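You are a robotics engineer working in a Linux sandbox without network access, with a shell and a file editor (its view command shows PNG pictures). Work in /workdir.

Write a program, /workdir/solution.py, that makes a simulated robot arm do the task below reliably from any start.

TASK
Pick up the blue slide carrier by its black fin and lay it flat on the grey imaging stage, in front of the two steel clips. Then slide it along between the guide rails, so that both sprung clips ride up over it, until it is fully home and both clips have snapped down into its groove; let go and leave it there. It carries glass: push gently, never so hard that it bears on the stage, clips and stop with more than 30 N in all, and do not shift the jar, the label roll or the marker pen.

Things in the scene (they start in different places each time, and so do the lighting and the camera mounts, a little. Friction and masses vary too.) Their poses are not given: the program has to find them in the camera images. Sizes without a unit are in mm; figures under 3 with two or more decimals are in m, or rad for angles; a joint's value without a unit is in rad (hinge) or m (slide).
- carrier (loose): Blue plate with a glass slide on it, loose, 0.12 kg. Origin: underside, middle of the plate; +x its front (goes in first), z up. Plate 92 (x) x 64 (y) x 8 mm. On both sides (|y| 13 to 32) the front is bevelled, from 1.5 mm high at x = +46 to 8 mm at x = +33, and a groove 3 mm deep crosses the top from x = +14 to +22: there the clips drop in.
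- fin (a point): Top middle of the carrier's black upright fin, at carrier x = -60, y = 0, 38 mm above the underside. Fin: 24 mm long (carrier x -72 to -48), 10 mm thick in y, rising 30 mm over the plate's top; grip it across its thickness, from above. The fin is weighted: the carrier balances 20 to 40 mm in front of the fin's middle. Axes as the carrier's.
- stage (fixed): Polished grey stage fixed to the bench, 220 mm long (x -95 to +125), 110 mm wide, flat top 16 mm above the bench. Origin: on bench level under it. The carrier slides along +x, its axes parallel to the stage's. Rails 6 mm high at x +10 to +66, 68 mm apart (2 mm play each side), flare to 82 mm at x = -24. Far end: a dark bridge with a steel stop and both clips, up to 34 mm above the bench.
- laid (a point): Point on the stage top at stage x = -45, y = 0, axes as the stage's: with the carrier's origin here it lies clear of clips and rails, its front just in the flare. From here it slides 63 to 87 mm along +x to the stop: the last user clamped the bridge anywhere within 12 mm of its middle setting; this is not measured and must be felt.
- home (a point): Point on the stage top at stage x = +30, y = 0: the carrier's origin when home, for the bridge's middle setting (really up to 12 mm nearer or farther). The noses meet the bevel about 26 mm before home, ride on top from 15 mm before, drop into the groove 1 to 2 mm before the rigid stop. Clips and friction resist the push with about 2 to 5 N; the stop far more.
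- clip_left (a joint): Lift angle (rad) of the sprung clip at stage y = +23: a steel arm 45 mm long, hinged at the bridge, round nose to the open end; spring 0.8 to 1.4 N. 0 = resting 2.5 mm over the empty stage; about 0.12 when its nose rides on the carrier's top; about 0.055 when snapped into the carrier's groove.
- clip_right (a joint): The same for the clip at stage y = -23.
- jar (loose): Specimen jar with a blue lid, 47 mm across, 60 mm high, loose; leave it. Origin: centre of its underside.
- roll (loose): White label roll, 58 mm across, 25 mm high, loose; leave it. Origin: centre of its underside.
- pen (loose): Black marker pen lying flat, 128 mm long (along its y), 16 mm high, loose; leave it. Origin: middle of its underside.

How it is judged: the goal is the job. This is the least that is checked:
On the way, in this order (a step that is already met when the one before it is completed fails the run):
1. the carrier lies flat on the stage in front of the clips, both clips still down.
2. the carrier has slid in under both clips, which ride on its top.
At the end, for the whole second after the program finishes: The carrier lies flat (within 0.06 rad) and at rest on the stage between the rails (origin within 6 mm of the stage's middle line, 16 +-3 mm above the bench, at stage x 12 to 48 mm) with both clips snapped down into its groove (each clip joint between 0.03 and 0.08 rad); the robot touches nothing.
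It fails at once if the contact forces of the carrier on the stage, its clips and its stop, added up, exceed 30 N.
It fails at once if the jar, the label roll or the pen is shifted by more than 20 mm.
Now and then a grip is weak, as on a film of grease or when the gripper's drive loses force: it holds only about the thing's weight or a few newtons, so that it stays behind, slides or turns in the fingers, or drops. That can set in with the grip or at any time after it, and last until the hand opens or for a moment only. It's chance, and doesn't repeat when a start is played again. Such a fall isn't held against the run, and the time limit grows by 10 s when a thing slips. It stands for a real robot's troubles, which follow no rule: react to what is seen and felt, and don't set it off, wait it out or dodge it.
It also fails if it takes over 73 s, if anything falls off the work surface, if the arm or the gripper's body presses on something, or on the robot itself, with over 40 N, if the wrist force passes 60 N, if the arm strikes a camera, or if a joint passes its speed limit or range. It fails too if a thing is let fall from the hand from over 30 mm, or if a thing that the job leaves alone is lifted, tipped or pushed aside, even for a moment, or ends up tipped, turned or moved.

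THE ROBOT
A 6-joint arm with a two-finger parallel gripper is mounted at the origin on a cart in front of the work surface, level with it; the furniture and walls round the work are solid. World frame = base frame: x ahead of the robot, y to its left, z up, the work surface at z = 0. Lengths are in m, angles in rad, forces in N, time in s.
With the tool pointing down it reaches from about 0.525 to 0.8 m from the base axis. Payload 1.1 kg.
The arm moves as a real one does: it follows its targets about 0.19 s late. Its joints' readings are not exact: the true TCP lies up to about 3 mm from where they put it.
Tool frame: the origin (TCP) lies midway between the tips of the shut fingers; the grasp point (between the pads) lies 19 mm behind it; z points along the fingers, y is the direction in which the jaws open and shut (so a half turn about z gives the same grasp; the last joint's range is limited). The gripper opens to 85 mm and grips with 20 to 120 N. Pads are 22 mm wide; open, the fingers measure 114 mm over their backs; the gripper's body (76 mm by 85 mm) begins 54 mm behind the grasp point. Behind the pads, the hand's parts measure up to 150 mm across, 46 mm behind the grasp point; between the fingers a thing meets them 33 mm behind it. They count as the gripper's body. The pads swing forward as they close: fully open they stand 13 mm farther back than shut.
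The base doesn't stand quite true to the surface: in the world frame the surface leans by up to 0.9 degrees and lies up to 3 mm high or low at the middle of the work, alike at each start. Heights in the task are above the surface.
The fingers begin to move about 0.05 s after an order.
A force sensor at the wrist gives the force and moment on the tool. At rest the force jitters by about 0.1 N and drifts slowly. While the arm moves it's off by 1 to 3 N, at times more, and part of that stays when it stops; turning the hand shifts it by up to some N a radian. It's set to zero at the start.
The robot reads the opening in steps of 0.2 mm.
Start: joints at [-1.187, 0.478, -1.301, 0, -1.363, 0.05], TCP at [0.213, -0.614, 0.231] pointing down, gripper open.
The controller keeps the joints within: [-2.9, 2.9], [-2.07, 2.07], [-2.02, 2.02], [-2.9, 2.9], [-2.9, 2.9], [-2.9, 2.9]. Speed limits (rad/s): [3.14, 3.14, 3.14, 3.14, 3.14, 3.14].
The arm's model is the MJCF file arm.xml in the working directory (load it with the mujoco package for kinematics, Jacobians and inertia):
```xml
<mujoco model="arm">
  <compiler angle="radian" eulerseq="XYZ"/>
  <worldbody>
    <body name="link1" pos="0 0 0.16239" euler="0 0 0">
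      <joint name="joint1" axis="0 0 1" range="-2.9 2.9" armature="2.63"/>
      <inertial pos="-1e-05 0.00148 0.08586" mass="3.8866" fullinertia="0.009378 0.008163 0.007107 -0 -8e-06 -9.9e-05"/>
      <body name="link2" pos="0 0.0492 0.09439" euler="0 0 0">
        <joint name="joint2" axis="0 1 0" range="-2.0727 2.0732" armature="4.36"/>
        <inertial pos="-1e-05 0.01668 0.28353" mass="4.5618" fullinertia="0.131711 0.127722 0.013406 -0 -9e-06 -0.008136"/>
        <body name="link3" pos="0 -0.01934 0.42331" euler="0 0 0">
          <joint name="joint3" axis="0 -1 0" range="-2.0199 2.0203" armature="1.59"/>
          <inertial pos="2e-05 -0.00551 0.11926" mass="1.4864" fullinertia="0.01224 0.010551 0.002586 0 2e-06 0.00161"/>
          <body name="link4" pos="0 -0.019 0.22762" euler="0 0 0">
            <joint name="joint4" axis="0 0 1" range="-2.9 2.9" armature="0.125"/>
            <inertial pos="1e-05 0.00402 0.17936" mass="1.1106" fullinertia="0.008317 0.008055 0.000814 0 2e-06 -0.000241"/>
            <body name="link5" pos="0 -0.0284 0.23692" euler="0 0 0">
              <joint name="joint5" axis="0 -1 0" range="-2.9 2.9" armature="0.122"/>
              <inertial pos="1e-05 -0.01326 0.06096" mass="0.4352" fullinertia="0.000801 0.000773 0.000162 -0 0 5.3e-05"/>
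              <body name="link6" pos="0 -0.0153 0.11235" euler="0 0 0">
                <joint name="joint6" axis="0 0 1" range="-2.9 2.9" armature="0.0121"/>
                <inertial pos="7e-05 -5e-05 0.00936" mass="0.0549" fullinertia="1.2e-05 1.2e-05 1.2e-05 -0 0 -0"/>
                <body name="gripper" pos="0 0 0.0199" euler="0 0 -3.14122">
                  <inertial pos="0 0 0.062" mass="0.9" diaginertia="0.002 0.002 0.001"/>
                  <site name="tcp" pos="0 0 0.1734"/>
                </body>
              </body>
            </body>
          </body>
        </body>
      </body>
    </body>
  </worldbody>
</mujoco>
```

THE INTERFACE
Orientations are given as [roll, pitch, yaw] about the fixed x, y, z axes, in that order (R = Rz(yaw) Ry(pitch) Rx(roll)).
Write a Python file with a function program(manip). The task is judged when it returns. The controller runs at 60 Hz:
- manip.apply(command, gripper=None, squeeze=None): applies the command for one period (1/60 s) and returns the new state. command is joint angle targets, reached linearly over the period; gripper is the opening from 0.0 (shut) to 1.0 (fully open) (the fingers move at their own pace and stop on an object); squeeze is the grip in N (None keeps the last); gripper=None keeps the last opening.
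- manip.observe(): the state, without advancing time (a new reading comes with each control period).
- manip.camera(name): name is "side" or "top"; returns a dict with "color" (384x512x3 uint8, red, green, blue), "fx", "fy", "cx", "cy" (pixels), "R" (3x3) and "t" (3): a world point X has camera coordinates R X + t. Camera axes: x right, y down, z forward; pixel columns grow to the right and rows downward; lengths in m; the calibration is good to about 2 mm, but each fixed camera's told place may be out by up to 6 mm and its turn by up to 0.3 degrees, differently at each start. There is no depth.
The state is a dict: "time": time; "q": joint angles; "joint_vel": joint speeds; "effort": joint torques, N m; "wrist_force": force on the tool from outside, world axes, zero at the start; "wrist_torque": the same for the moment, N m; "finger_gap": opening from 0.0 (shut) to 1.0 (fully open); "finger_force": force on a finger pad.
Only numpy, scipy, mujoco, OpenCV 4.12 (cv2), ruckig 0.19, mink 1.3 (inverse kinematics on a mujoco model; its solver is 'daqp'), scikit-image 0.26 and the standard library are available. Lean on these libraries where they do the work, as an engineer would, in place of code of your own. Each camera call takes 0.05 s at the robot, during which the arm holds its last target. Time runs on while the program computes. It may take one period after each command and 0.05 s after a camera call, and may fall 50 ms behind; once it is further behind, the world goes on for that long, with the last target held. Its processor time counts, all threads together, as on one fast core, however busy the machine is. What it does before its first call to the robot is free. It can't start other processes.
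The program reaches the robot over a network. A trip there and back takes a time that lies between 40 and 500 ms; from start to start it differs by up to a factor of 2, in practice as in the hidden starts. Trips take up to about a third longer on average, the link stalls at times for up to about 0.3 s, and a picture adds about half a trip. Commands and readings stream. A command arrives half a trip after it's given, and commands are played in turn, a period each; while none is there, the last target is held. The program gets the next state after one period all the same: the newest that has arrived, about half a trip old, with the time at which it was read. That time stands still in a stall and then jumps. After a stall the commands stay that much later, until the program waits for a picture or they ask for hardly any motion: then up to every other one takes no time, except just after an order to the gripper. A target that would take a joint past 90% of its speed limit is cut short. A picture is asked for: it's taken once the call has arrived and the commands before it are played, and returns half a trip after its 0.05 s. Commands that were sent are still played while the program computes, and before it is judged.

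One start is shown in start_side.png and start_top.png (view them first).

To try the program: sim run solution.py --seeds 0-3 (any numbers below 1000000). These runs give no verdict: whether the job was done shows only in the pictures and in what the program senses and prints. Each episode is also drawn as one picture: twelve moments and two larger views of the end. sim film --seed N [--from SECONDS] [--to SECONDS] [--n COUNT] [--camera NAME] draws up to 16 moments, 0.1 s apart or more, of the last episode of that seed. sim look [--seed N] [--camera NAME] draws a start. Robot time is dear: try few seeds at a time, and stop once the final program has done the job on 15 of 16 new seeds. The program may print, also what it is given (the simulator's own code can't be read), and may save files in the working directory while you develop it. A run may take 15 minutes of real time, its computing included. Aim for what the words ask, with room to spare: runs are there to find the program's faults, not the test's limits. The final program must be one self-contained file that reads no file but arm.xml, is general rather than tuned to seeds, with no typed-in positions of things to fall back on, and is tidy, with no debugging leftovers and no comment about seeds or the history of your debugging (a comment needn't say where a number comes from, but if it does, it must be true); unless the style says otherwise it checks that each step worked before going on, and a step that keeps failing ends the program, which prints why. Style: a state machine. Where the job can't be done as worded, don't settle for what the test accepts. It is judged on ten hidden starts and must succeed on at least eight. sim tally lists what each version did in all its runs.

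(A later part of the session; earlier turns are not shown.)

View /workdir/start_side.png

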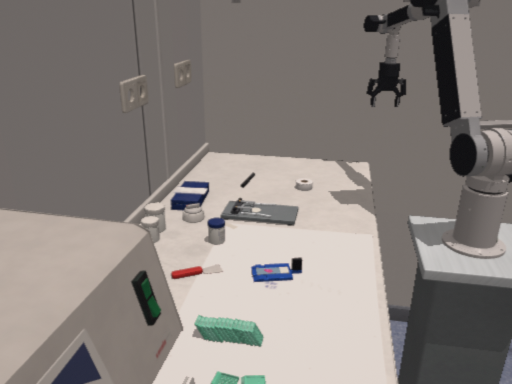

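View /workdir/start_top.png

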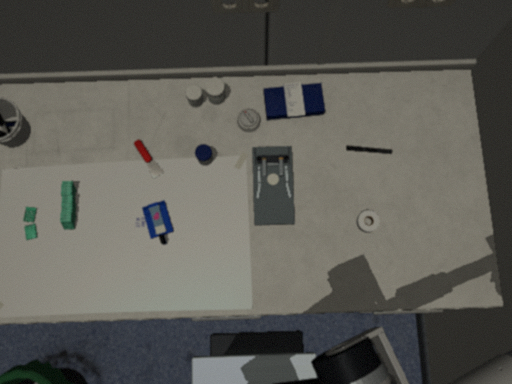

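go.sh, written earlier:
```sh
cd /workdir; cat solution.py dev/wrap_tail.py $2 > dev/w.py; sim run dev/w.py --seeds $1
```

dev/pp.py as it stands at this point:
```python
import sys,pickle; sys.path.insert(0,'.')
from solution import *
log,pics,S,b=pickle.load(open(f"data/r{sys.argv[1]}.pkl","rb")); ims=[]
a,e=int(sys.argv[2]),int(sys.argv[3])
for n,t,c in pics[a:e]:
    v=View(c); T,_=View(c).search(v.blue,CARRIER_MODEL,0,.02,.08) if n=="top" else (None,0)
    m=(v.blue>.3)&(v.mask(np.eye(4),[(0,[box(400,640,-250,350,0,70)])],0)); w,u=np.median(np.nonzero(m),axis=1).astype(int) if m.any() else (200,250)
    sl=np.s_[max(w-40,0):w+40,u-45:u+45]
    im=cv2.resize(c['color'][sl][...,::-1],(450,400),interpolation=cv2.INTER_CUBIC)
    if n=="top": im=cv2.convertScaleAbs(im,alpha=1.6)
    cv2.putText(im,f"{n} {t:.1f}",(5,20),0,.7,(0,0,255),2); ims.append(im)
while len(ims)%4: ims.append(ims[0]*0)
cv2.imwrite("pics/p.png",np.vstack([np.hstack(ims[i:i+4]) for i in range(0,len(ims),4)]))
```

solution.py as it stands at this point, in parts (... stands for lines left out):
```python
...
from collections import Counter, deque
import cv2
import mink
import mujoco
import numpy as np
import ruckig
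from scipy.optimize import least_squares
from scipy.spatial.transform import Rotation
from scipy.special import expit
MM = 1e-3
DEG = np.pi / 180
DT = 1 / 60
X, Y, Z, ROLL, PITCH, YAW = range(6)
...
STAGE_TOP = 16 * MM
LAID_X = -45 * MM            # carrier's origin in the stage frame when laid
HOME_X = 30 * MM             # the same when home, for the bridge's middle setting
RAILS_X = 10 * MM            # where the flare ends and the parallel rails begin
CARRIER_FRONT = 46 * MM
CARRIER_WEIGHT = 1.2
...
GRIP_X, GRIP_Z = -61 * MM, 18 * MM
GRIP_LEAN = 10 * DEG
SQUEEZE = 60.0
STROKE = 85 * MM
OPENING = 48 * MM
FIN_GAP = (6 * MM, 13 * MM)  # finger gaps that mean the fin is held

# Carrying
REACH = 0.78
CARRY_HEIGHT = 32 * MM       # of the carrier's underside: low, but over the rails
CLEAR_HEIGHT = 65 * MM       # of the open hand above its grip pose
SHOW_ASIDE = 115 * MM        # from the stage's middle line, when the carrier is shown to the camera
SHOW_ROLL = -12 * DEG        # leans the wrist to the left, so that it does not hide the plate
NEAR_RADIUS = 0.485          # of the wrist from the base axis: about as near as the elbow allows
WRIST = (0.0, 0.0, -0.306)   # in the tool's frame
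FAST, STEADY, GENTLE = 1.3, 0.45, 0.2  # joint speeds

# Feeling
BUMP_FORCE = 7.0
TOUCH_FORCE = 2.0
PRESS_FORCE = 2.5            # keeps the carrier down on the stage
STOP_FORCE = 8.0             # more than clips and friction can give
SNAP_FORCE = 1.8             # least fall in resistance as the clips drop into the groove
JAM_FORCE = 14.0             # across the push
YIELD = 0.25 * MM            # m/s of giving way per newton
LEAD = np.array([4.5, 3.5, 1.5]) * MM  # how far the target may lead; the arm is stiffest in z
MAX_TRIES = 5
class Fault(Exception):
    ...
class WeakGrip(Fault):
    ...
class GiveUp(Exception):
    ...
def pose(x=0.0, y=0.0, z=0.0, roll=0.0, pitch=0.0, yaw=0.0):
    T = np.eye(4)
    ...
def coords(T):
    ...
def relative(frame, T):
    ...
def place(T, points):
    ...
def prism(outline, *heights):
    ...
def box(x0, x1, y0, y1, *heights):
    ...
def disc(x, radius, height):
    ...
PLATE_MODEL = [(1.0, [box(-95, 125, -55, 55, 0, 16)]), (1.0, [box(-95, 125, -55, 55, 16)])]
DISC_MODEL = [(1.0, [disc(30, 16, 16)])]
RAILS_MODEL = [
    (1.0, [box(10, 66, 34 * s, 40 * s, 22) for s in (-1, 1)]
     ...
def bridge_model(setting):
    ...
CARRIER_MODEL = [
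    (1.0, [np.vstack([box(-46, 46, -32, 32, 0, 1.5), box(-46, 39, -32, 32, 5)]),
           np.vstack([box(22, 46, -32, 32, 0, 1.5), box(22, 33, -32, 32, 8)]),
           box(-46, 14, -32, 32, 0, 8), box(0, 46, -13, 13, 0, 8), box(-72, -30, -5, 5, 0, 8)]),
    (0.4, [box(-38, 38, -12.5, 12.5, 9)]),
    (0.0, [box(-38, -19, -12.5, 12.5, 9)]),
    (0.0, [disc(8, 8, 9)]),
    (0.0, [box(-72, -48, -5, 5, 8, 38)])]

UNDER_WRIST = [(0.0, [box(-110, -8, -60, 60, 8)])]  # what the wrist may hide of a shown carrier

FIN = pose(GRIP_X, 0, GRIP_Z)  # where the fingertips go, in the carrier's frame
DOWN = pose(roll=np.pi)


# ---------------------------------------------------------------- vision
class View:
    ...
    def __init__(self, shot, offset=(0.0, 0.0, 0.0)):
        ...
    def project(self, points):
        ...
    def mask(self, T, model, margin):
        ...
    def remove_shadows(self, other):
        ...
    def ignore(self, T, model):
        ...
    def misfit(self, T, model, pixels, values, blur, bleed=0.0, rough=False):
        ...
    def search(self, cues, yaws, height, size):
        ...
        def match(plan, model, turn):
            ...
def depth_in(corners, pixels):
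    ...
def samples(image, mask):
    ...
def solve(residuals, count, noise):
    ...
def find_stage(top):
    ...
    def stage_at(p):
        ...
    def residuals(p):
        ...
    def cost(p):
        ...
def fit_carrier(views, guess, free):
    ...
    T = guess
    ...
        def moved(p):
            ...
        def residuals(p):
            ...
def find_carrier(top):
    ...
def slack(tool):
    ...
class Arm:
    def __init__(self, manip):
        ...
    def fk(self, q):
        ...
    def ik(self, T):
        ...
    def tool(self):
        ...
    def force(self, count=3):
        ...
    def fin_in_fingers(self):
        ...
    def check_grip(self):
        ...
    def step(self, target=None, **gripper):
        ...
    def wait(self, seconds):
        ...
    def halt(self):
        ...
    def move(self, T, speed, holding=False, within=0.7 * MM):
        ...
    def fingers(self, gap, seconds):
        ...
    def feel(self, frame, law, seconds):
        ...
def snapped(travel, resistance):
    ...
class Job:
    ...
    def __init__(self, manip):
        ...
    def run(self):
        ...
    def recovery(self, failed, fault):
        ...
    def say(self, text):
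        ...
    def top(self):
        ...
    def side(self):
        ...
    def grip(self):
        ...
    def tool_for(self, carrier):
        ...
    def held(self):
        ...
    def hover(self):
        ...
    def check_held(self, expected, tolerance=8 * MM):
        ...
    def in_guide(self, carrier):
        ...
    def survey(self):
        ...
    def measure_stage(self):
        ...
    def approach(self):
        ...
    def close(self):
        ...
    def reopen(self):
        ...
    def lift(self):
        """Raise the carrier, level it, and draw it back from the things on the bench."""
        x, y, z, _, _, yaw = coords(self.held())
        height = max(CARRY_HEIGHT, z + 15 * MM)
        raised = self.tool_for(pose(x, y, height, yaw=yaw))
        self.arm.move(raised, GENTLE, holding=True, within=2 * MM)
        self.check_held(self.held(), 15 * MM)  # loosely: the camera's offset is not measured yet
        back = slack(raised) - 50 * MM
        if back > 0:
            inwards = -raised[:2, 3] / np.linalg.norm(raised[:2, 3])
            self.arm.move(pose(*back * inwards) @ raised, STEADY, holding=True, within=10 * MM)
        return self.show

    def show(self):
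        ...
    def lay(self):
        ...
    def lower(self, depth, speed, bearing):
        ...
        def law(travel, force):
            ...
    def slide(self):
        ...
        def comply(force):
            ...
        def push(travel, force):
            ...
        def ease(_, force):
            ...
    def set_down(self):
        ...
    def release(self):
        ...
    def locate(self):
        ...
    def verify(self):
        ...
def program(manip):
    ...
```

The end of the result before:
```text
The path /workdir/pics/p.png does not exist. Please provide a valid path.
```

```bash
cd /workdir; sed -i 's/v=View(c); T,_=.*/v=View(c)/' dev/pp.py; python3 dev/pp.py 11 4 8; mv pics/p.png pics/p1.png; python3 dev/pp.py 12 4 8; python3 -c "
import cv2,numpy as np
cv2.imwrite('pics/p.png',np.vstack([cv2.imread('pics/p1.png'),cv2.imread('pics/p.png')]))"
```

View /workdir/pics/p.png

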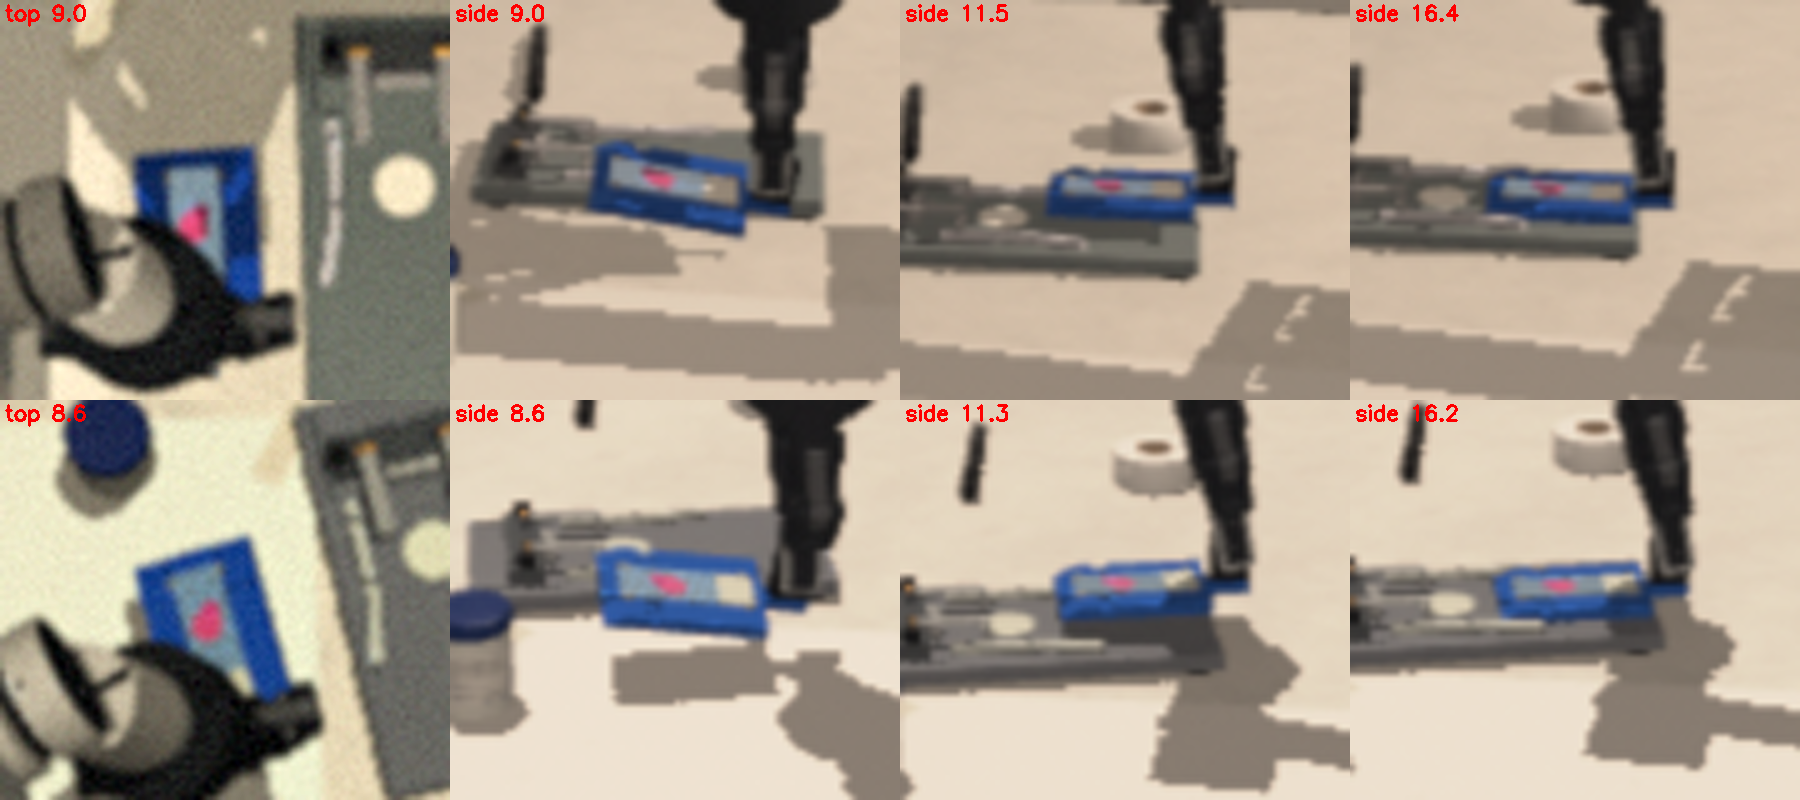

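```bash
cd /workdir; python3 - <<'E'
s=open('solution.py').read()
def rep(a,b):
    global s
    assert a in s,a
    s=s.replace(a,b)
rep("UNDER_WRIST = [(0.0, [box(-110, -8, -60, 60, 8)])]  # what the wrist may hide of a shown carrier","# What the wrist may hide of a shown carrier\nUNDER_WRIST = [(0.0, [prism([(-110, -60), (-25, -60), (-15, -32), (16, 10), (22, 60), (-110, 60)], 8)])]")
rep("SHOW_ROLL = -12","SHOW_ROLL = -14")
open('solution.py','w').write(s)
E
python3 dev/t10.py | tail -1; bash dev/go.sh 0 dev/injP.py; cat dev/injP.py dev/injD.py > dev/injPD.py;  bash dev/go.sh 11 dev/injPD.py;  python3 dev/pp.py 13 4 8; mv pics/p.png pics/p1.png; python3 dev/pp.py 14 4 12; python3 -c "
import cv2,numpy as np
cv2.imwrite('pics/p.png',np.vstack([cv2.imread('pics/p1.png'),cv2.imread('pics/p.png')]))"
```

View /workdir/pics/p.png

```text
jar [20.8 27.3 43.8] min z, gap to stage when shown [26.  25.3] [ 63.7  67.1 200.6  34.  117.2 103. ]
seed 0: ran (33.84 s, 0.71 s of it while the program computed)
  peaks (forces smoothed over 0.04 s; joint_speed as a share of its limit): {'wrist_N': 9.48, 'joint_speed': 0.41}
  printed:
       fit 1 [0, 1, 5] [-1.9  0.5  0.   0.   0.  42.6] 0.96
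       fit 1 [0, 1] [-7.8 15.6  0.   0.   0.   0. ] 0.93
       fit 1 [0, 2, 4] [ 0.5  0.  -0.8 -0.   4.3 -0. ] 0.93
       fit 1 [0, 1, 5] [-0.4  0.9  0.  -0.   0.   6.5] 0.97
       fit 1 [0, 2, 4] [ 2.6  0.  -1.5  0.   1.6  0. ] 0.92
       fit 1 [0, 2, 4] [ 2.4 -0.  -2.7 -0.   8.1 -0. ] 0.9
       fit 1 [0, 2, 4] [ 2.   0.  -2.2  0.   0.2 -0. ] 0.9
     16.5 s  the carrier is laid on the stage
     29.0 s  the stop is felt, after the clips' snap
       fit 1 [0, 1, 5] [  3.1  -0.9   0.    0.    0.  -39.9] 0.95
       fit 2 [0, 1, 2, 3, 4, 5] [-3.5  0.9  6.5 13.6  1.6  0.2] 0.95
       fit 1 [0, 1, 5] [-0.5 -0.   0.   0.   0.  -0.3] 0.95
     31.9 s  the carrier is home, seen -0.1 mm from the stop
       final [37.3 -0.  16.   0.   0.  -4.1]
    log 13
seed 0 drawn, picture: /workdir/pics/film_43_0.png
1 run
seed 11: ran (43.06 s, 0.94 s of it while the program computed)
  peaks (forces smoothed over 0.04 s; joint_speed as a share of its limit): {'wrist_N': 9.46, 'joint_speed': 0.41}
  printed:
       fit 1 [0, 1, 5] [ 2.  -0.8  0.   0.   0.  30.3] 0.97
       fit 1 [0, 1] [15.8 -8.8  0.   0.   0.  -0. ] 0.97
       fit 1 [0, 2, 4] [-0.6 -0.  -0.5  0.   3.6 -0. ] 0.97
      8.3 s  show: the grip is weak
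       fit 1 [0, 1, 5] [ 0.2  0.5  0.   0.   0.  36.4] 0.97
       fit 2 [0, 1, 2, 3, 4, 5] [ 0.1  0.  -8.1  3.2 -9.6  1.3] 0.97
       fit 1 [0, 1, 5] [-0.1 -0.   0.   0.   0.  -1.3] 0.97
       fit 1 [0, 2, 4] [ 0.3 -0.  -0.5  0.  -0.3 -0. ] 0.97
       fit 1 [0, 1, 5] [ 0.4  2.2  0.   0.   0.  14.1] 0.97
       fit 1 [0, 2, 4] [  0.6   0.   -0.3   0.  -23.1  -0. ] 0.95
       fit 1 [0, 2, 4] [ 1.1 -0.  -1.3 -0.   1.2 -0. ] 0.95
       fit 1 [0, 2, 4] [ 1.6 -0.  -0.9  0.  -6.1  0. ] 0.94
     26.2 s  the carrier is laid on the stage
     38.3 s  the stop is felt, after the clips' snap
       fit 1 [0, 1, 5] [  2.9   0.8   0.    0.    0.  -24.8] 0.94
       fit 2 [0, 1, 2, 3, 4, 5] [ -3.4   0.6   8.4  24.1 -15.   -1.2] 0.95
       fit 1 [0, 1, 5] [-0.2 -0.1  0.   0.   0.  -0. ] 0.95
     41.1 s  the carrier is home, seen -0.3 mm from the stop
       final [22.1  0.6 16.   0.   0.  -2.3]
    log 14
seed 11 drawn, picture: /workdir/pics/film_44_11.png
1 run
```

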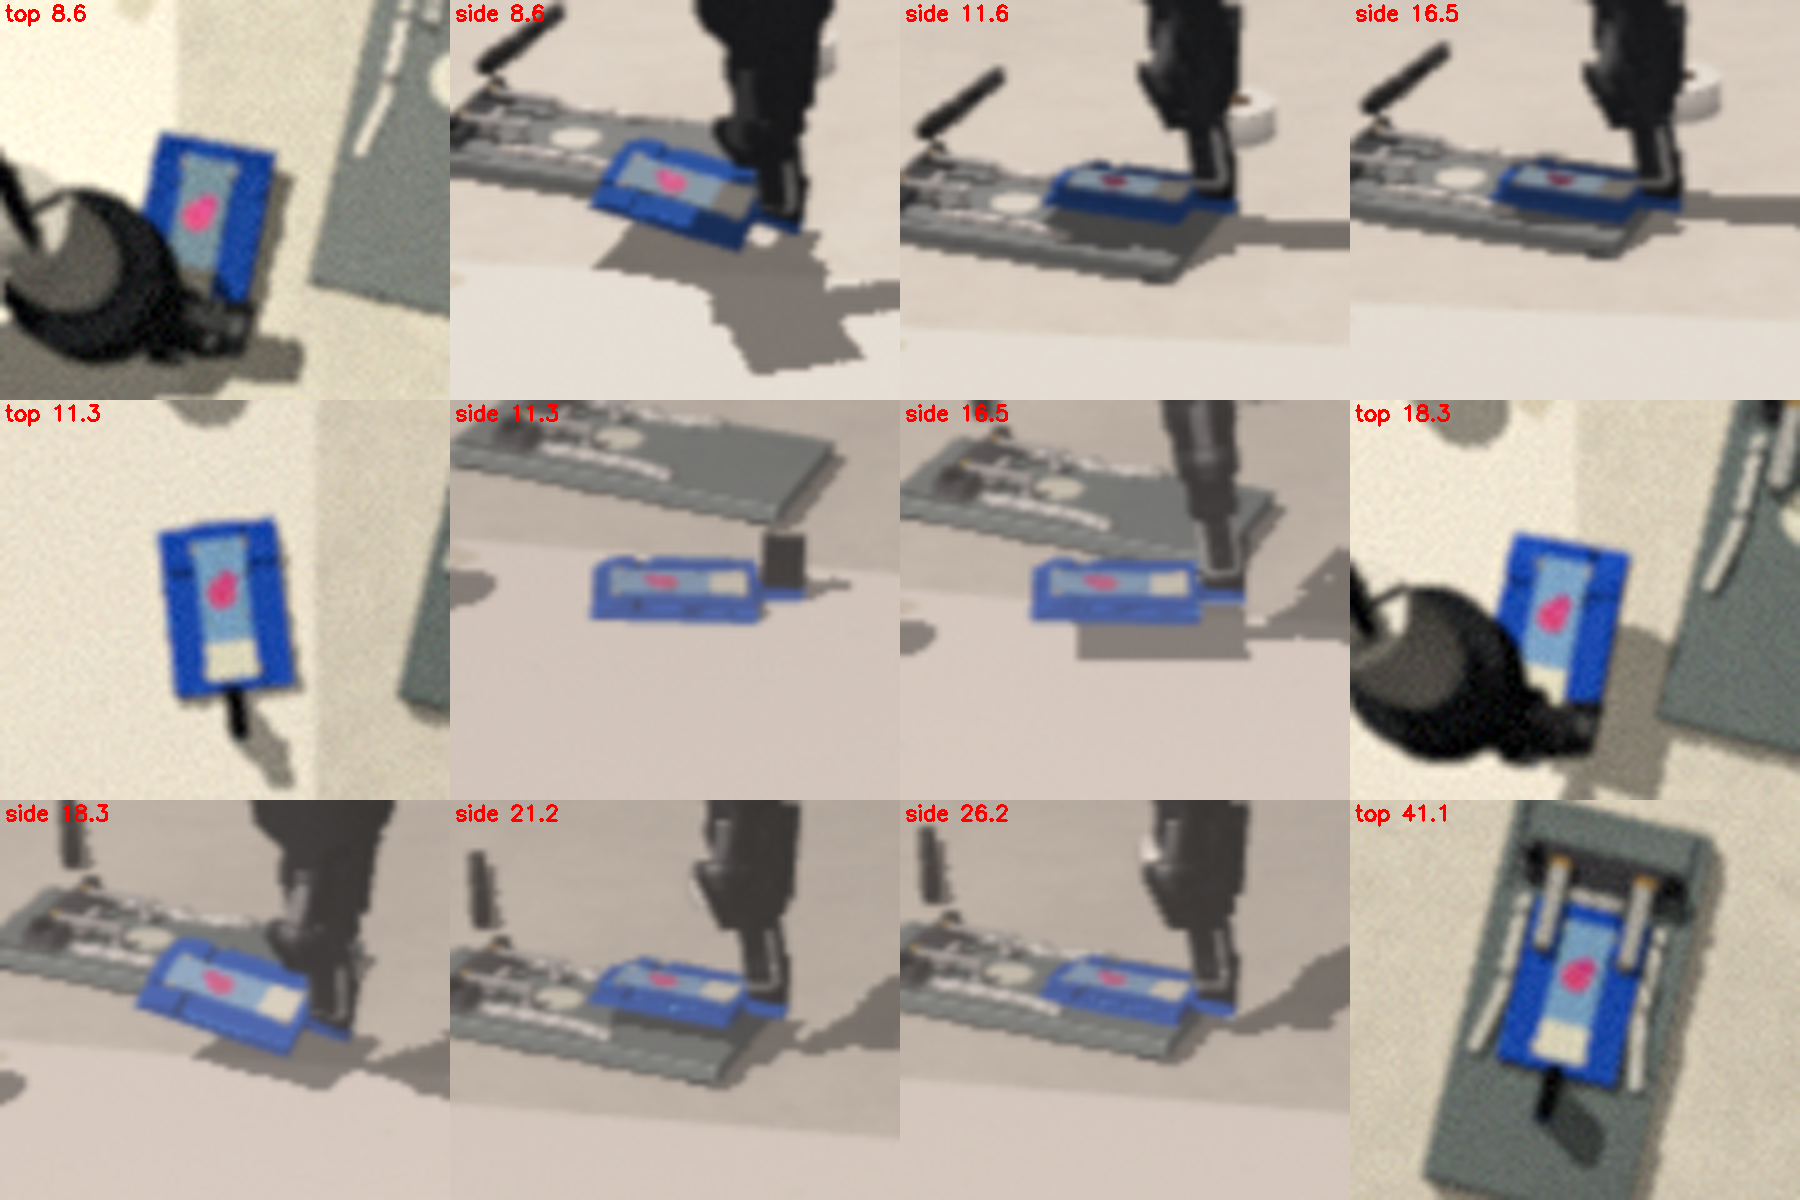

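```bash
cd /workdir; sed -i 's/NEAR_RADIUS = 0.485 /NEAR_RADIUS = 0.49  /; s/back = slack(raised) - 50 \* MM/back = slack(raised) - 45 * MM/' solution.py; python3 dev/t10.py | tail -1; awk 'length>120' solution.py; grep -n "DBG\|seed" solution.py; sim run solution.py --seeds 200-207 | grep -v "drawn\|printed"
```

```text
jar [15.8 22.2 39. ] min z, gap to stage when shown [26.  25.3] [ 63.7  67.1 199.3  33.9 117.2 103. ]
seed 200: ran (31.82 s, 0.68 s of it while the program computed)
  peaks (forces smoothed over 0.04 s; joint_speed as a share of its limit): {'wrist_N': 9.52, 'joint_speed': 0.41}
     16.1 s  the carrier is laid on the stage
     27.2 s  the stop is felt, after the clips' snap
     29.9 s  the carrier is home, seen -0.2 mm from the stop
seed 201: ran (31.42 s, 0.68 s of it while the program computed)
  peaks (forces smoothed over 0.04 s; joint_speed as a share of its limit): {'wrist_N': 9.45, 'joint_speed': 0.41}
     15.8 s  the carrier is laid on the stage
     26.9 s  the stop is felt, after the clips' snap
     29.6 s  the carrier is home, seen -0.2 mm from the stop
seed 202: ran (30.57 s, 0.62 s of it while the program computed)
  peaks (forces smoothed over 0.04 s; joint_speed as a share of its limit): {'wrist_N': 9.31, 'joint_speed': 0.41}
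     16.3 s  the carrier is laid on the stage
     26.0 s  the stop is felt, after the clips' snap
     28.7 s  the carrier is home, seen 0.2 mm from the stop
seed 203: ran (32.48 s, 0.65 s of it while the program computed)
  peaks (forces smoothed over 0.04 s; joint_speed as a share of its limit): {'wrist_N': 9.66, 'joint_speed': 0.41}
     16.5 s  the carrier is laid on the stage
     27.9 s  the stop is felt, after the clips' snap
     30.6 s  the carrier is home, seen -0.5 mm from the stop
seed 204: ran (30.43 s, 0.63 s of it while the program computed)
  peaks (forces smoothed over 0.04 s; joint_speed as a share of its limit): {'wrist_N': 9.12, 'joint_speed': 0.41}
     15.5 s  the carrier is laid on the stage
     25.9 s  the stop is felt, after the clips' snap
     28.6 s  the carrier is home, seen 0.0 mm from the stop
seed 205: ran (31.61 s, 0.63 s of it while the program computed)
  peaks (forces smoothed over 0.04 s; joint_speed as a share of its limit): {'wrist_N': 9.64, 'joint_speed': 0.41}
     16.3 s  the carrier is laid on the stage
     27.1 s  the stop is felt, after the clips' snap
     29.8 s  the carrier is home, seen 0.4 mm from the stop
seed 206: ran (32.66 s, 0.68 s of it while the program computed)
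  peaks (forces smoothed over 0.04 s; joint_speed as a share of its limit): {'wrist_N': 9.31, 'joint_speed': 0.41}
     16.2 s  the carrier is laid on the stage
     28.1 s  the stop is felt, after the clips' snap
     30.8 s  the carrier is home, seen -0.7 mm from the stop
seed 207: ran (31.89 s, 0.61 s of it while the program computed)
  peaks (forces smoothed over 0.04 s; joint_speed as a share of its limit): {'wrist_N': 9.9, 'joint_speed': 0.41}
     16.3 s  the carrier is laid on the stage
     27.3 s  the stop is felt, after the clips' snap
     30.1 s  the carrier is home, seen -0.3 mm from the stop
8 run
```

```bash
cd /workdir; sim run solution.py --seeds 208-215 | grep -v "drawn\|printed"; python3 -c "
import cv2,numpy as np,glob
ims=[cv2.imread(glob.glob(f'pics/film_*_{s}.png')[0]) for s in range(200,216)]
cv2.imwrite('pics/p.png',np.vstack([np.hstack([cv2.resize(i[805:975,210:480],None,fx=1.8,fy=1.8,interpolation=cv2.INTER_CUBIC) for i in ims[k:k+4]]) for k in (0,4,8,12)]))"; sim tally | tail -8
```

View /workdir/pics/p.png

```text
seed 208: ran (32.6 s, 0.59 s of it while the program computed)
  peaks (forces smoothed over 0.04 s; joint_speed as a share of its limit): {'wrist_N': 9.34, 'joint_speed': 0.41}
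     16.5 s  the carrier is laid on the stage
     27.9 s  the stop is felt, after the clips' snap
     30.8 s  the carrier is home, seen -0.1 mm from the stop
seed 209: ran (32.08 s, 0.64 s of it while the program computed)
  peaks (forces smoothed over 0.04 s; joint_speed as a share of its limit): {'wrist_N': 9.43, 'joint_speed': 0.41}
     16.5 s  the carrier is laid on the stage
     27.4 s  the stop is felt, after the clips' snap
     30.2 s  the carrier is home, seen -0.7 mm from the stop
seed 210: ran (29.8 s, 0.68 s of it while the program computed)
  peaks (forces smoothed over 0.04 s; joint_speed as a share of its limit): {'wrist_N': 9.47, 'joint_speed': 0.41}
     16.0 s  the carrier is laid on the stage
     25.3 s  the stop is felt, after the clips' snap
     28.0 s  the carrier is home, seen -0.5 mm from the stop
seed 211: ran (32.12 s, 0.57 s of it while the program computed)
  peaks (forces smoothed over 0.04 s; joint_speed as a share of its limit): {'wrist_N': 9.5, 'joint_speed': 0.41}
     17.1 s  the carrier is laid on the stage
     27.5 s  the stop is felt, after the clips' snap
     30.2 s  the carrier is home, seen -0.4 mm from the stop
seed 212: ran (30.92 s, 0.59 s of it while the program computed)
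  peaks (forces smoothed over 0.04 s; joint_speed as a share of its limit): {'wrist_N': 9.62, 'joint_speed': 0.41}
     16.5 s  the carrier is laid on the stage
     26.4 s  the stop is felt, after the clips' snap
     29.1 s  the carrier is home, seen 0.0 mm from the stop
seed 213: ran (31.94 s, 0.62 s of it while the program computed)
  peaks (forces smoothed over 0.04 s; joint_speed as a share of its limit): {'wrist_N': 9.2, 'joint_speed': 0.41}
     16.5 s  the carrier is laid on the stage
     27.4 s  the stop is felt, after the clips' snap
     30.1 s  the carrier is home, seen -0.4 mm from the stop
seed 214: ran (32.5 s, 0.63 s of it while the program computed)
  peaks (forces smoothed over 0.04 s; joint_speed as a share of its limit): {'wrist_N': 8.98, 'joint_speed': 0.41}
     16.9 s  the carrier is laid on the stage
     27.9 s  the stop is felt, after the clips' snap
     30.7 s  the carrier is home, seen -0.3 mm from the stop
seed 215: ran (30.82 s, 0.68 s of it while the program computed)
  peaks (forces smoothed over 0.04 s; joint_speed as a share of its limit): {'wrist_N': 9.89, 'joint_speed': 0.41}
     15.8 s  the carrier is laid on the stage
     26.3 s  the stop is felt, after the clips' snap
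     28.9 s  the carrier is home, seen -0.2 mm from the stop
8 run
version 8, dev/w.py: 1 runs, on seeds 22; peak wrist force 10 N, highest fall 0 mm, largest shift of a thing to be left alone 4 mm
version 9, dev/w.py: 1 runs, on seeds 23; peak wrist force 9 N, highest fall 26 mm, largest shift of a thing to be left alone 0 mm
version 10, solution.py: 16 runs, on seeds 100-115; peak wrist force 10 N, highest fall 1 mm, largest shift of a thing to be left alone 28 mm
version 11, dev/w.py: 1 runs, on seeds 111; peak wrist force 9 N, highest fall 0 mm, largest shift of a thing to be left alone 0 mm
version 12, dev/w.py: 2 runs, on seeds 1,111; peak wrist force 9 N, highest fall 0 mm, largest shift of a thing to be left alone 0 mm
version 13, dev/w.py: 1 runs, on seeds 0; peak wrist force 10 N, highest fall 0 mm, largest shift of a thing to be left alone 0 mm
version 14, dev/w.py: 1 runs, on seeds 11; peak wrist force 10 N, highest fall 16 mm, largest shift of a thing to be left alone 0 mm
version 15, solution.py as it stands: 16 runs, on seeds 200-215; peak wrist force 10 N, highest fall 0 mm, largest shift of a thing to be left alone 0 mm
```

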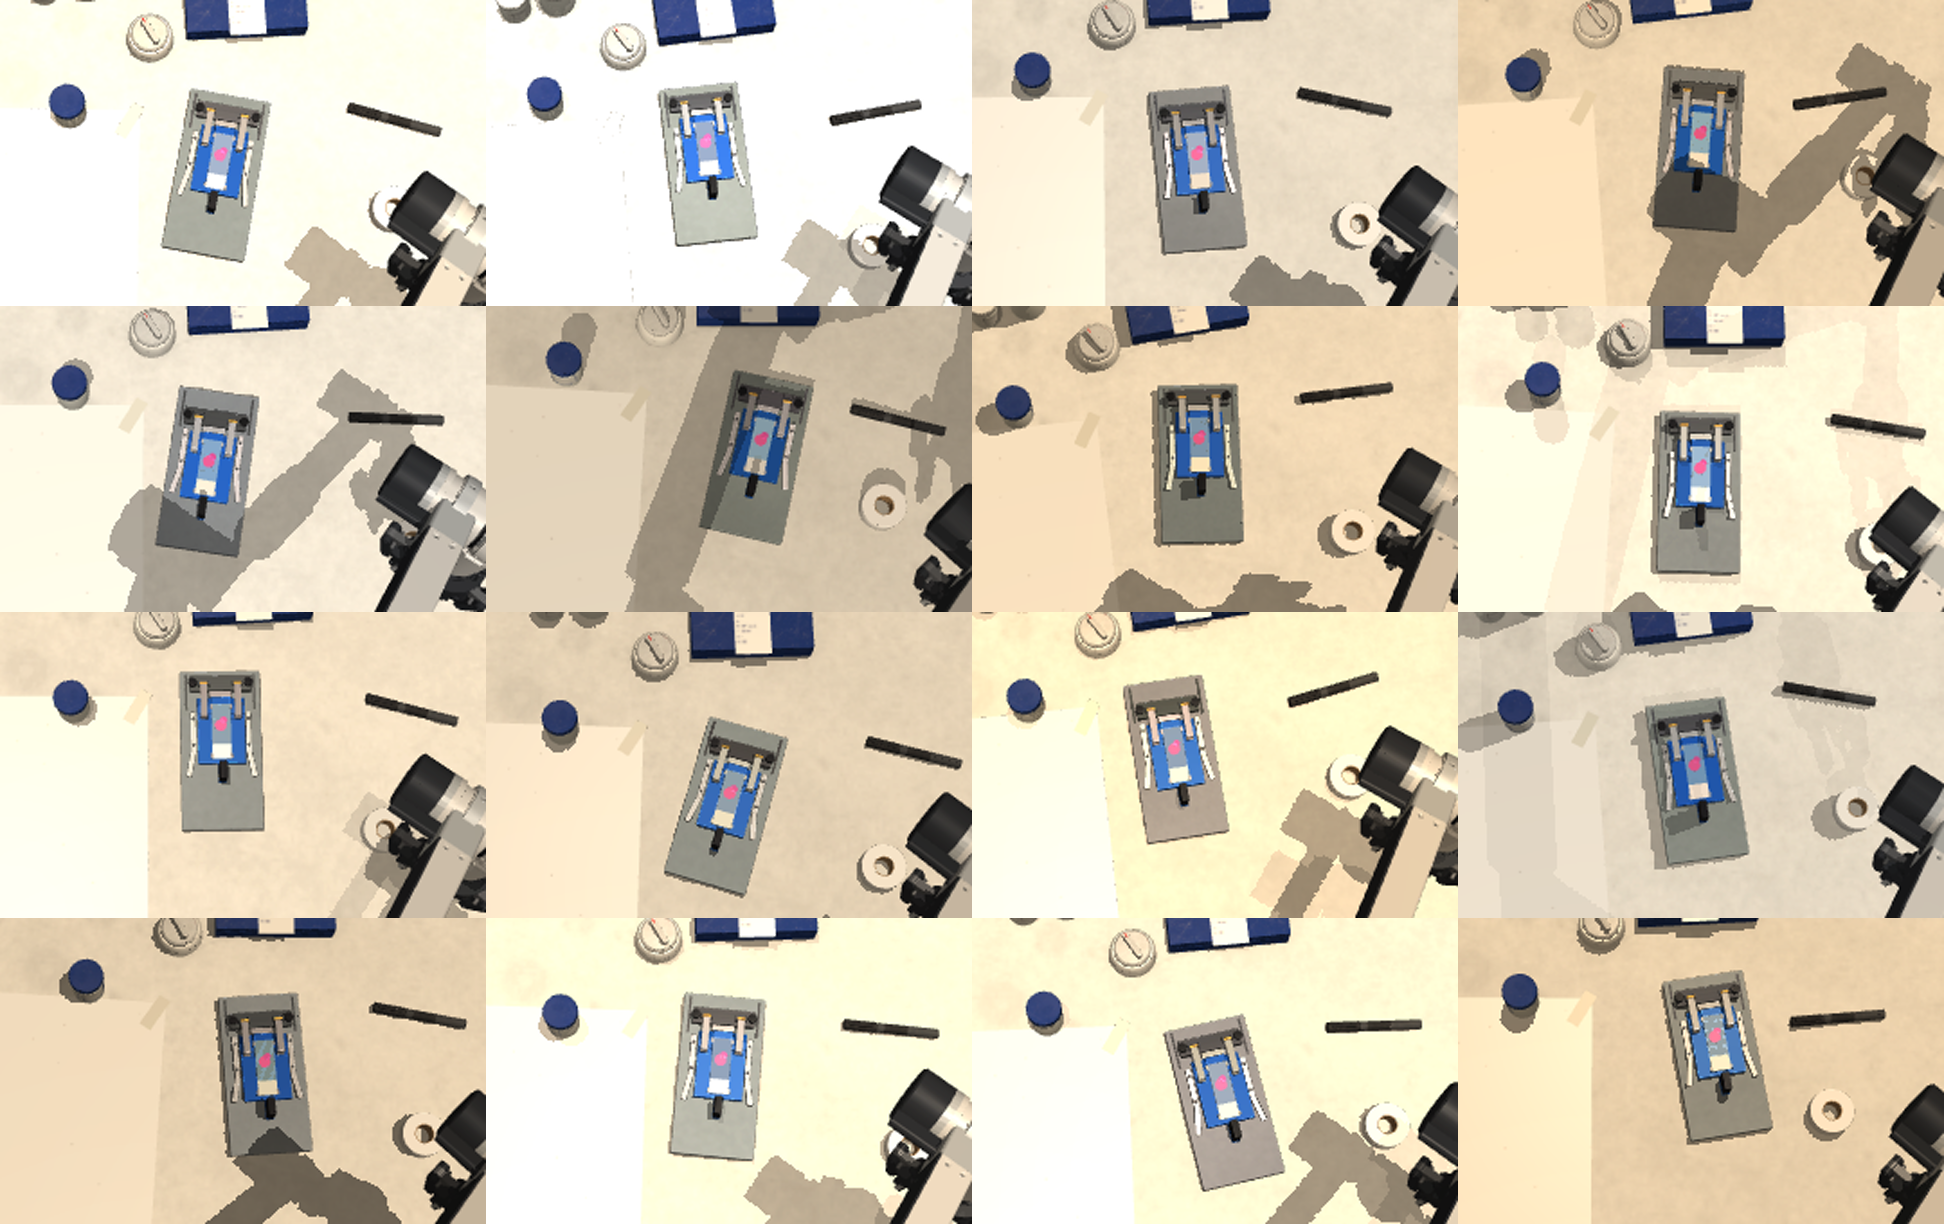

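```bash
cd /workdir; sim tally; python3 - <<'E'
import cv2,numpy as np,glob,pickle
t=[]
for s in range(100,116):
    i=cv2.imread(sorted(glob.glob(f'pics/film_3[19]_{s}.png'))[0]); a,b=i[:225,:300],i[450:675,900:1200]
    d=cv2.resize(cv2.absdiff(a,b)[80:170,80:210],None,fx=3.5,fy=3.5)*2; cv2.putText(d,str(s),(5,20),0,.7,(0,255,255),2); t.append(d)
im=np.vstack([np.hstack(t[k:k+4]) for k in (0,4,8,12)])
T=[c['color'].astype('f4') for n,_,c in pickle.load(open('data/r8.pkl','rb'))[1] if n=='top']
d=np.abs(T[0]-T[-1]*np.median(T[0])/np.median(T[-1]))[100:260,100:430]*4
cv2.imwrite('pics/p.png',np.vstack([im,cv2.resize(d.clip(0,255).astype('u1'),(im.shape[1],700))]))
E
```

View /workdir/pics/p.png

```text
versions 1-3: 14 runs
version 4, dev/w.py: 1 runs, on seeds 0; peak wrist force 13 N, highest fall 0 mm, largest shift of a thing to be left alone 0 mm
version 5, dev/w.py: 4 runs, on seeds 1-4; peak wrist force 9 N, highest fall 0 mm, largest shift of a thing to be left alone 8 mm
version 6, dev/w.py: 1 runs, on seeds 20; peak wrist force 8 N, highest fall 0 mm, largest shift of a thing to be left alone 0 mm
version 7, dev/w.py: 1 runs, on seeds 21; peak wrist force 10 N, highest fall 7 mm, largest shift of a thing to be left alone 0 mm
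version 8, dev/w.py: 1 runs, on seeds 22; peak wrist force 10 N, highest fall 0 mm, largest shift of a thing to be left alone 4 mm
version 9, dev/w.py: 1 runs, on seeds 23; peak wrist force 9 N, highest fall 26 mm, largest shift of a thing to be left alone 0 mm
version 10, solution.py: 16 runs, on seeds 100-115; peak wrist force 10 N, highest fall 1 mm, largest shift of a thing to be left alone 28 mm
version 11, dev/w.py: 1 runs, on seeds 111; peak wrist force 9 N, highest fall 0 mm, largest shift of a thing to be left alone 0 mm
version 12, dev/w.py: 2 runs, on seeds 1,111; peak wrist force 9 N, highest fall 0 mm, largest shift of a thing to be left alone 0 mm
version 13, dev/w.py: 1 runs, on seeds 0; peak wrist force 10 N, highest fall 0 mm, largest shift of a thing to be left alone 0 mm
version 14, dev/w.py: 1 runs, on seeds 11; peak wrist force 10 N, highest fall 16 mm, largest shift of a thing to be left alone 0 mm
version 15, solution.py as it stands: 16 runs, on seeds 200-215; peak wrist force 10 N, highest fall 0 mm, largest shift of a thing to be left alone 0 mm
```

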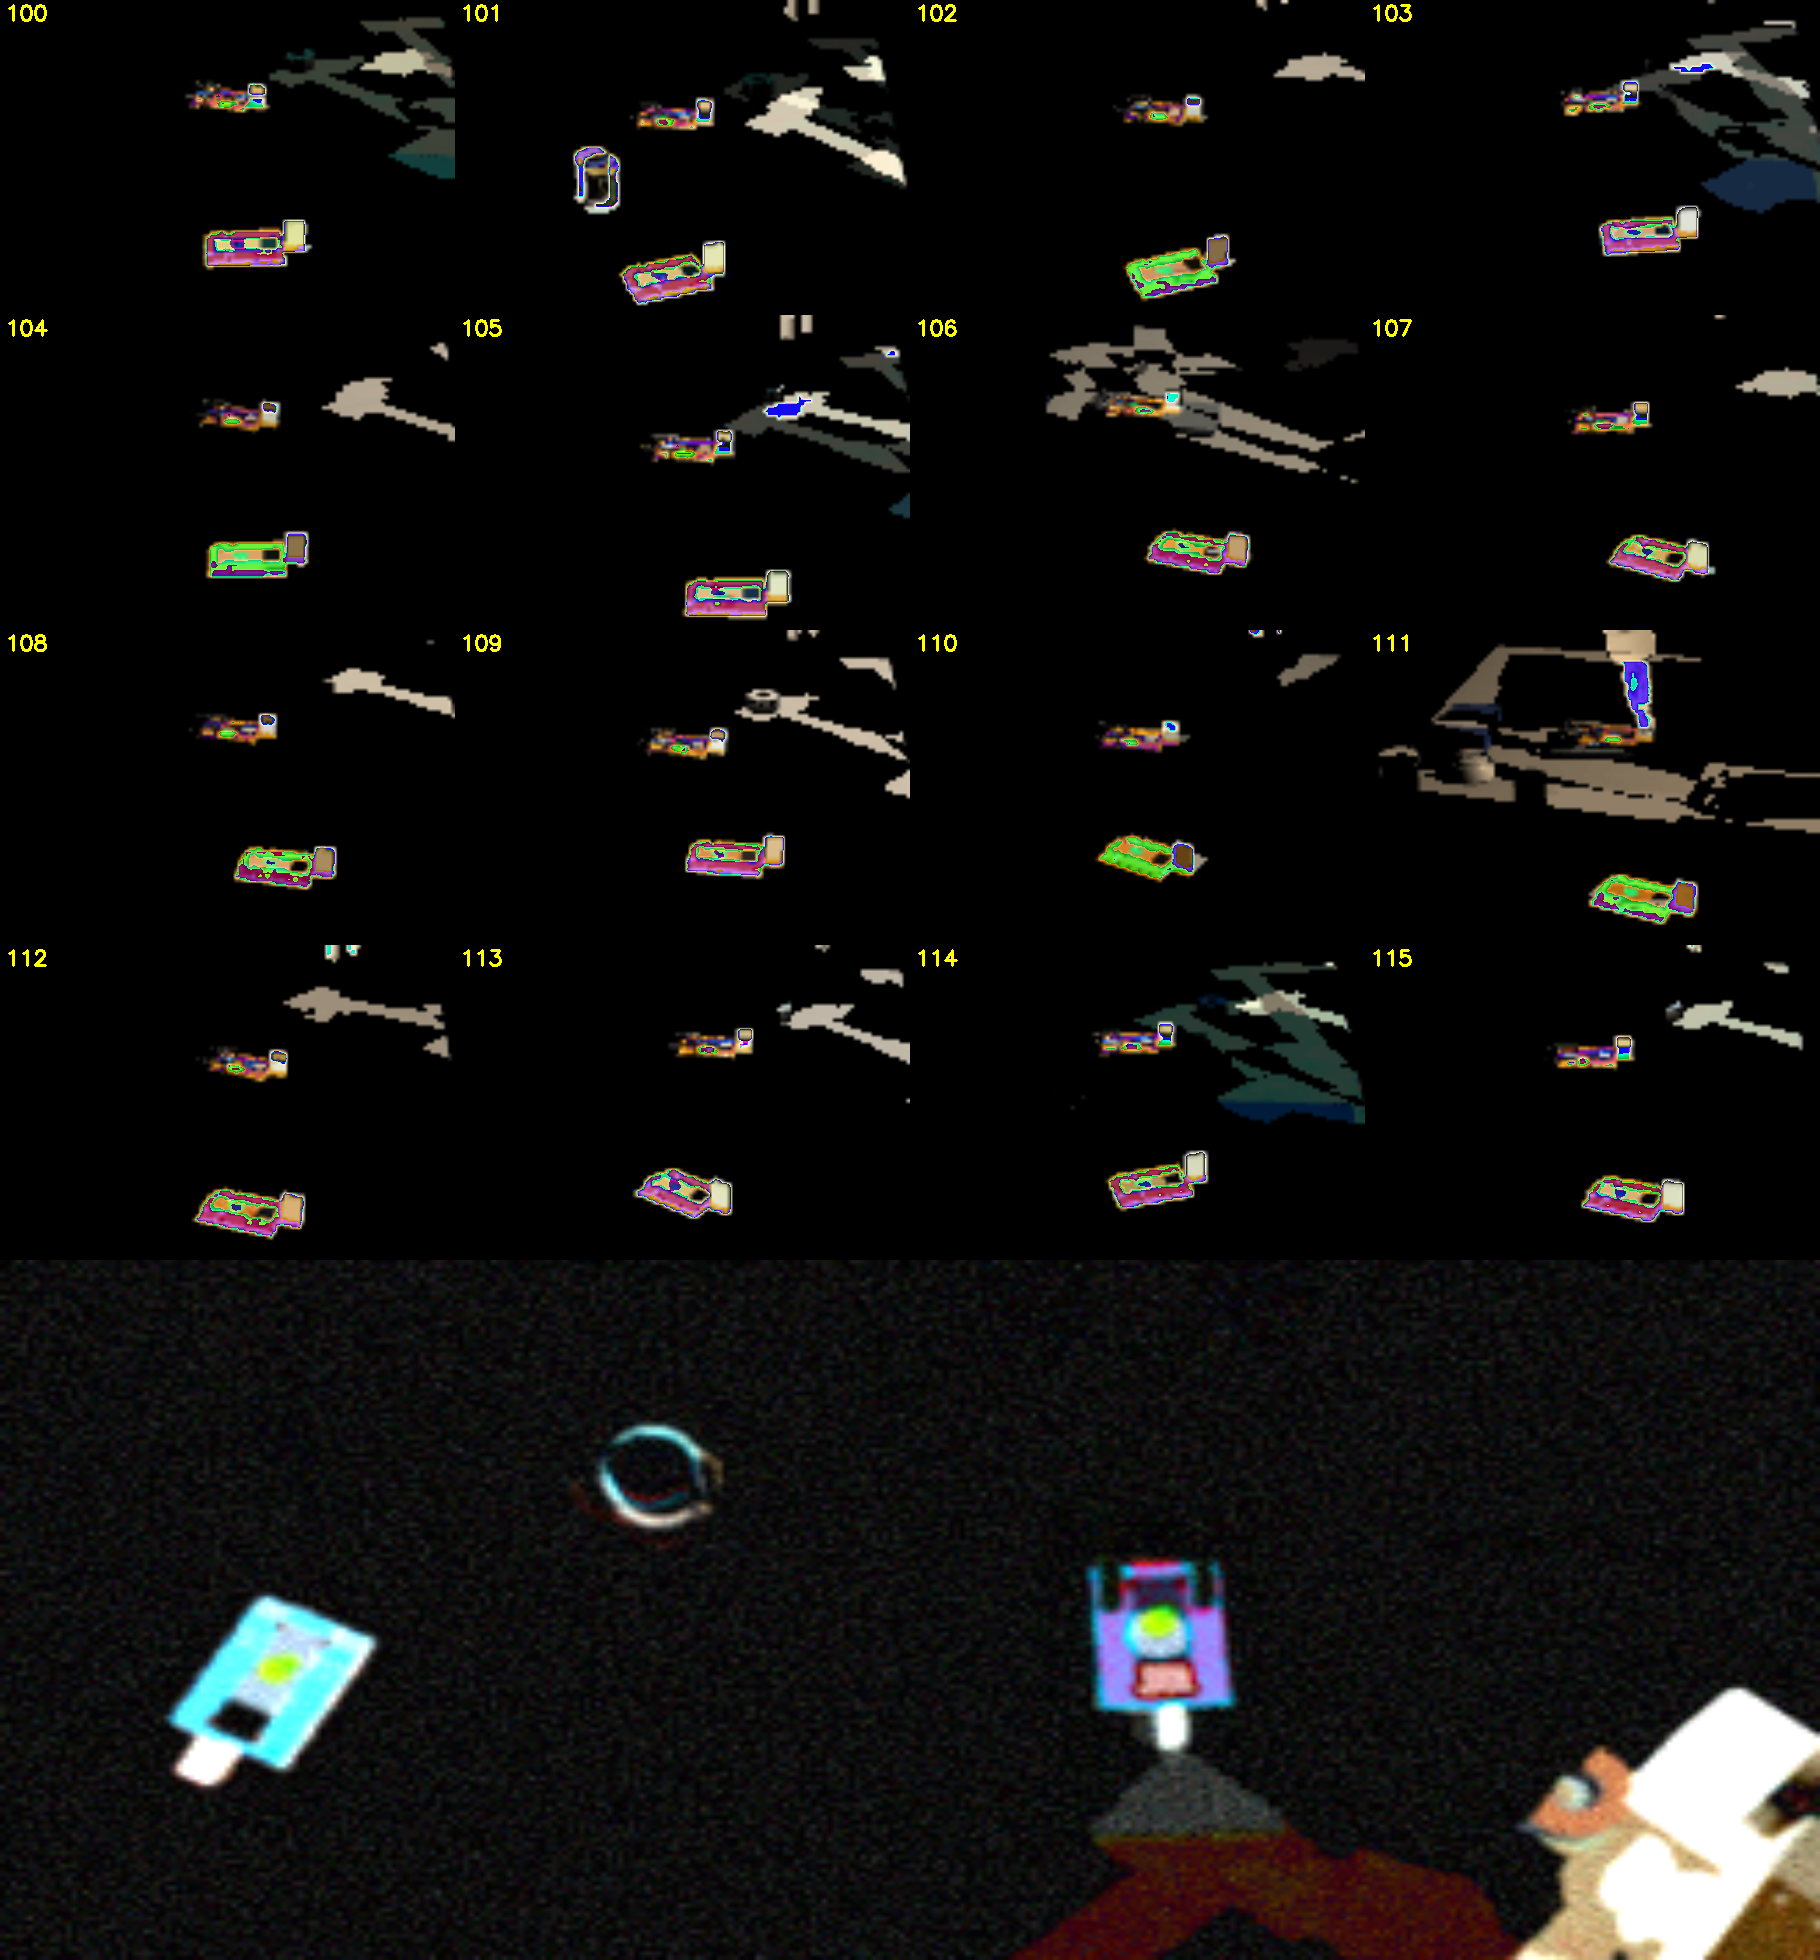

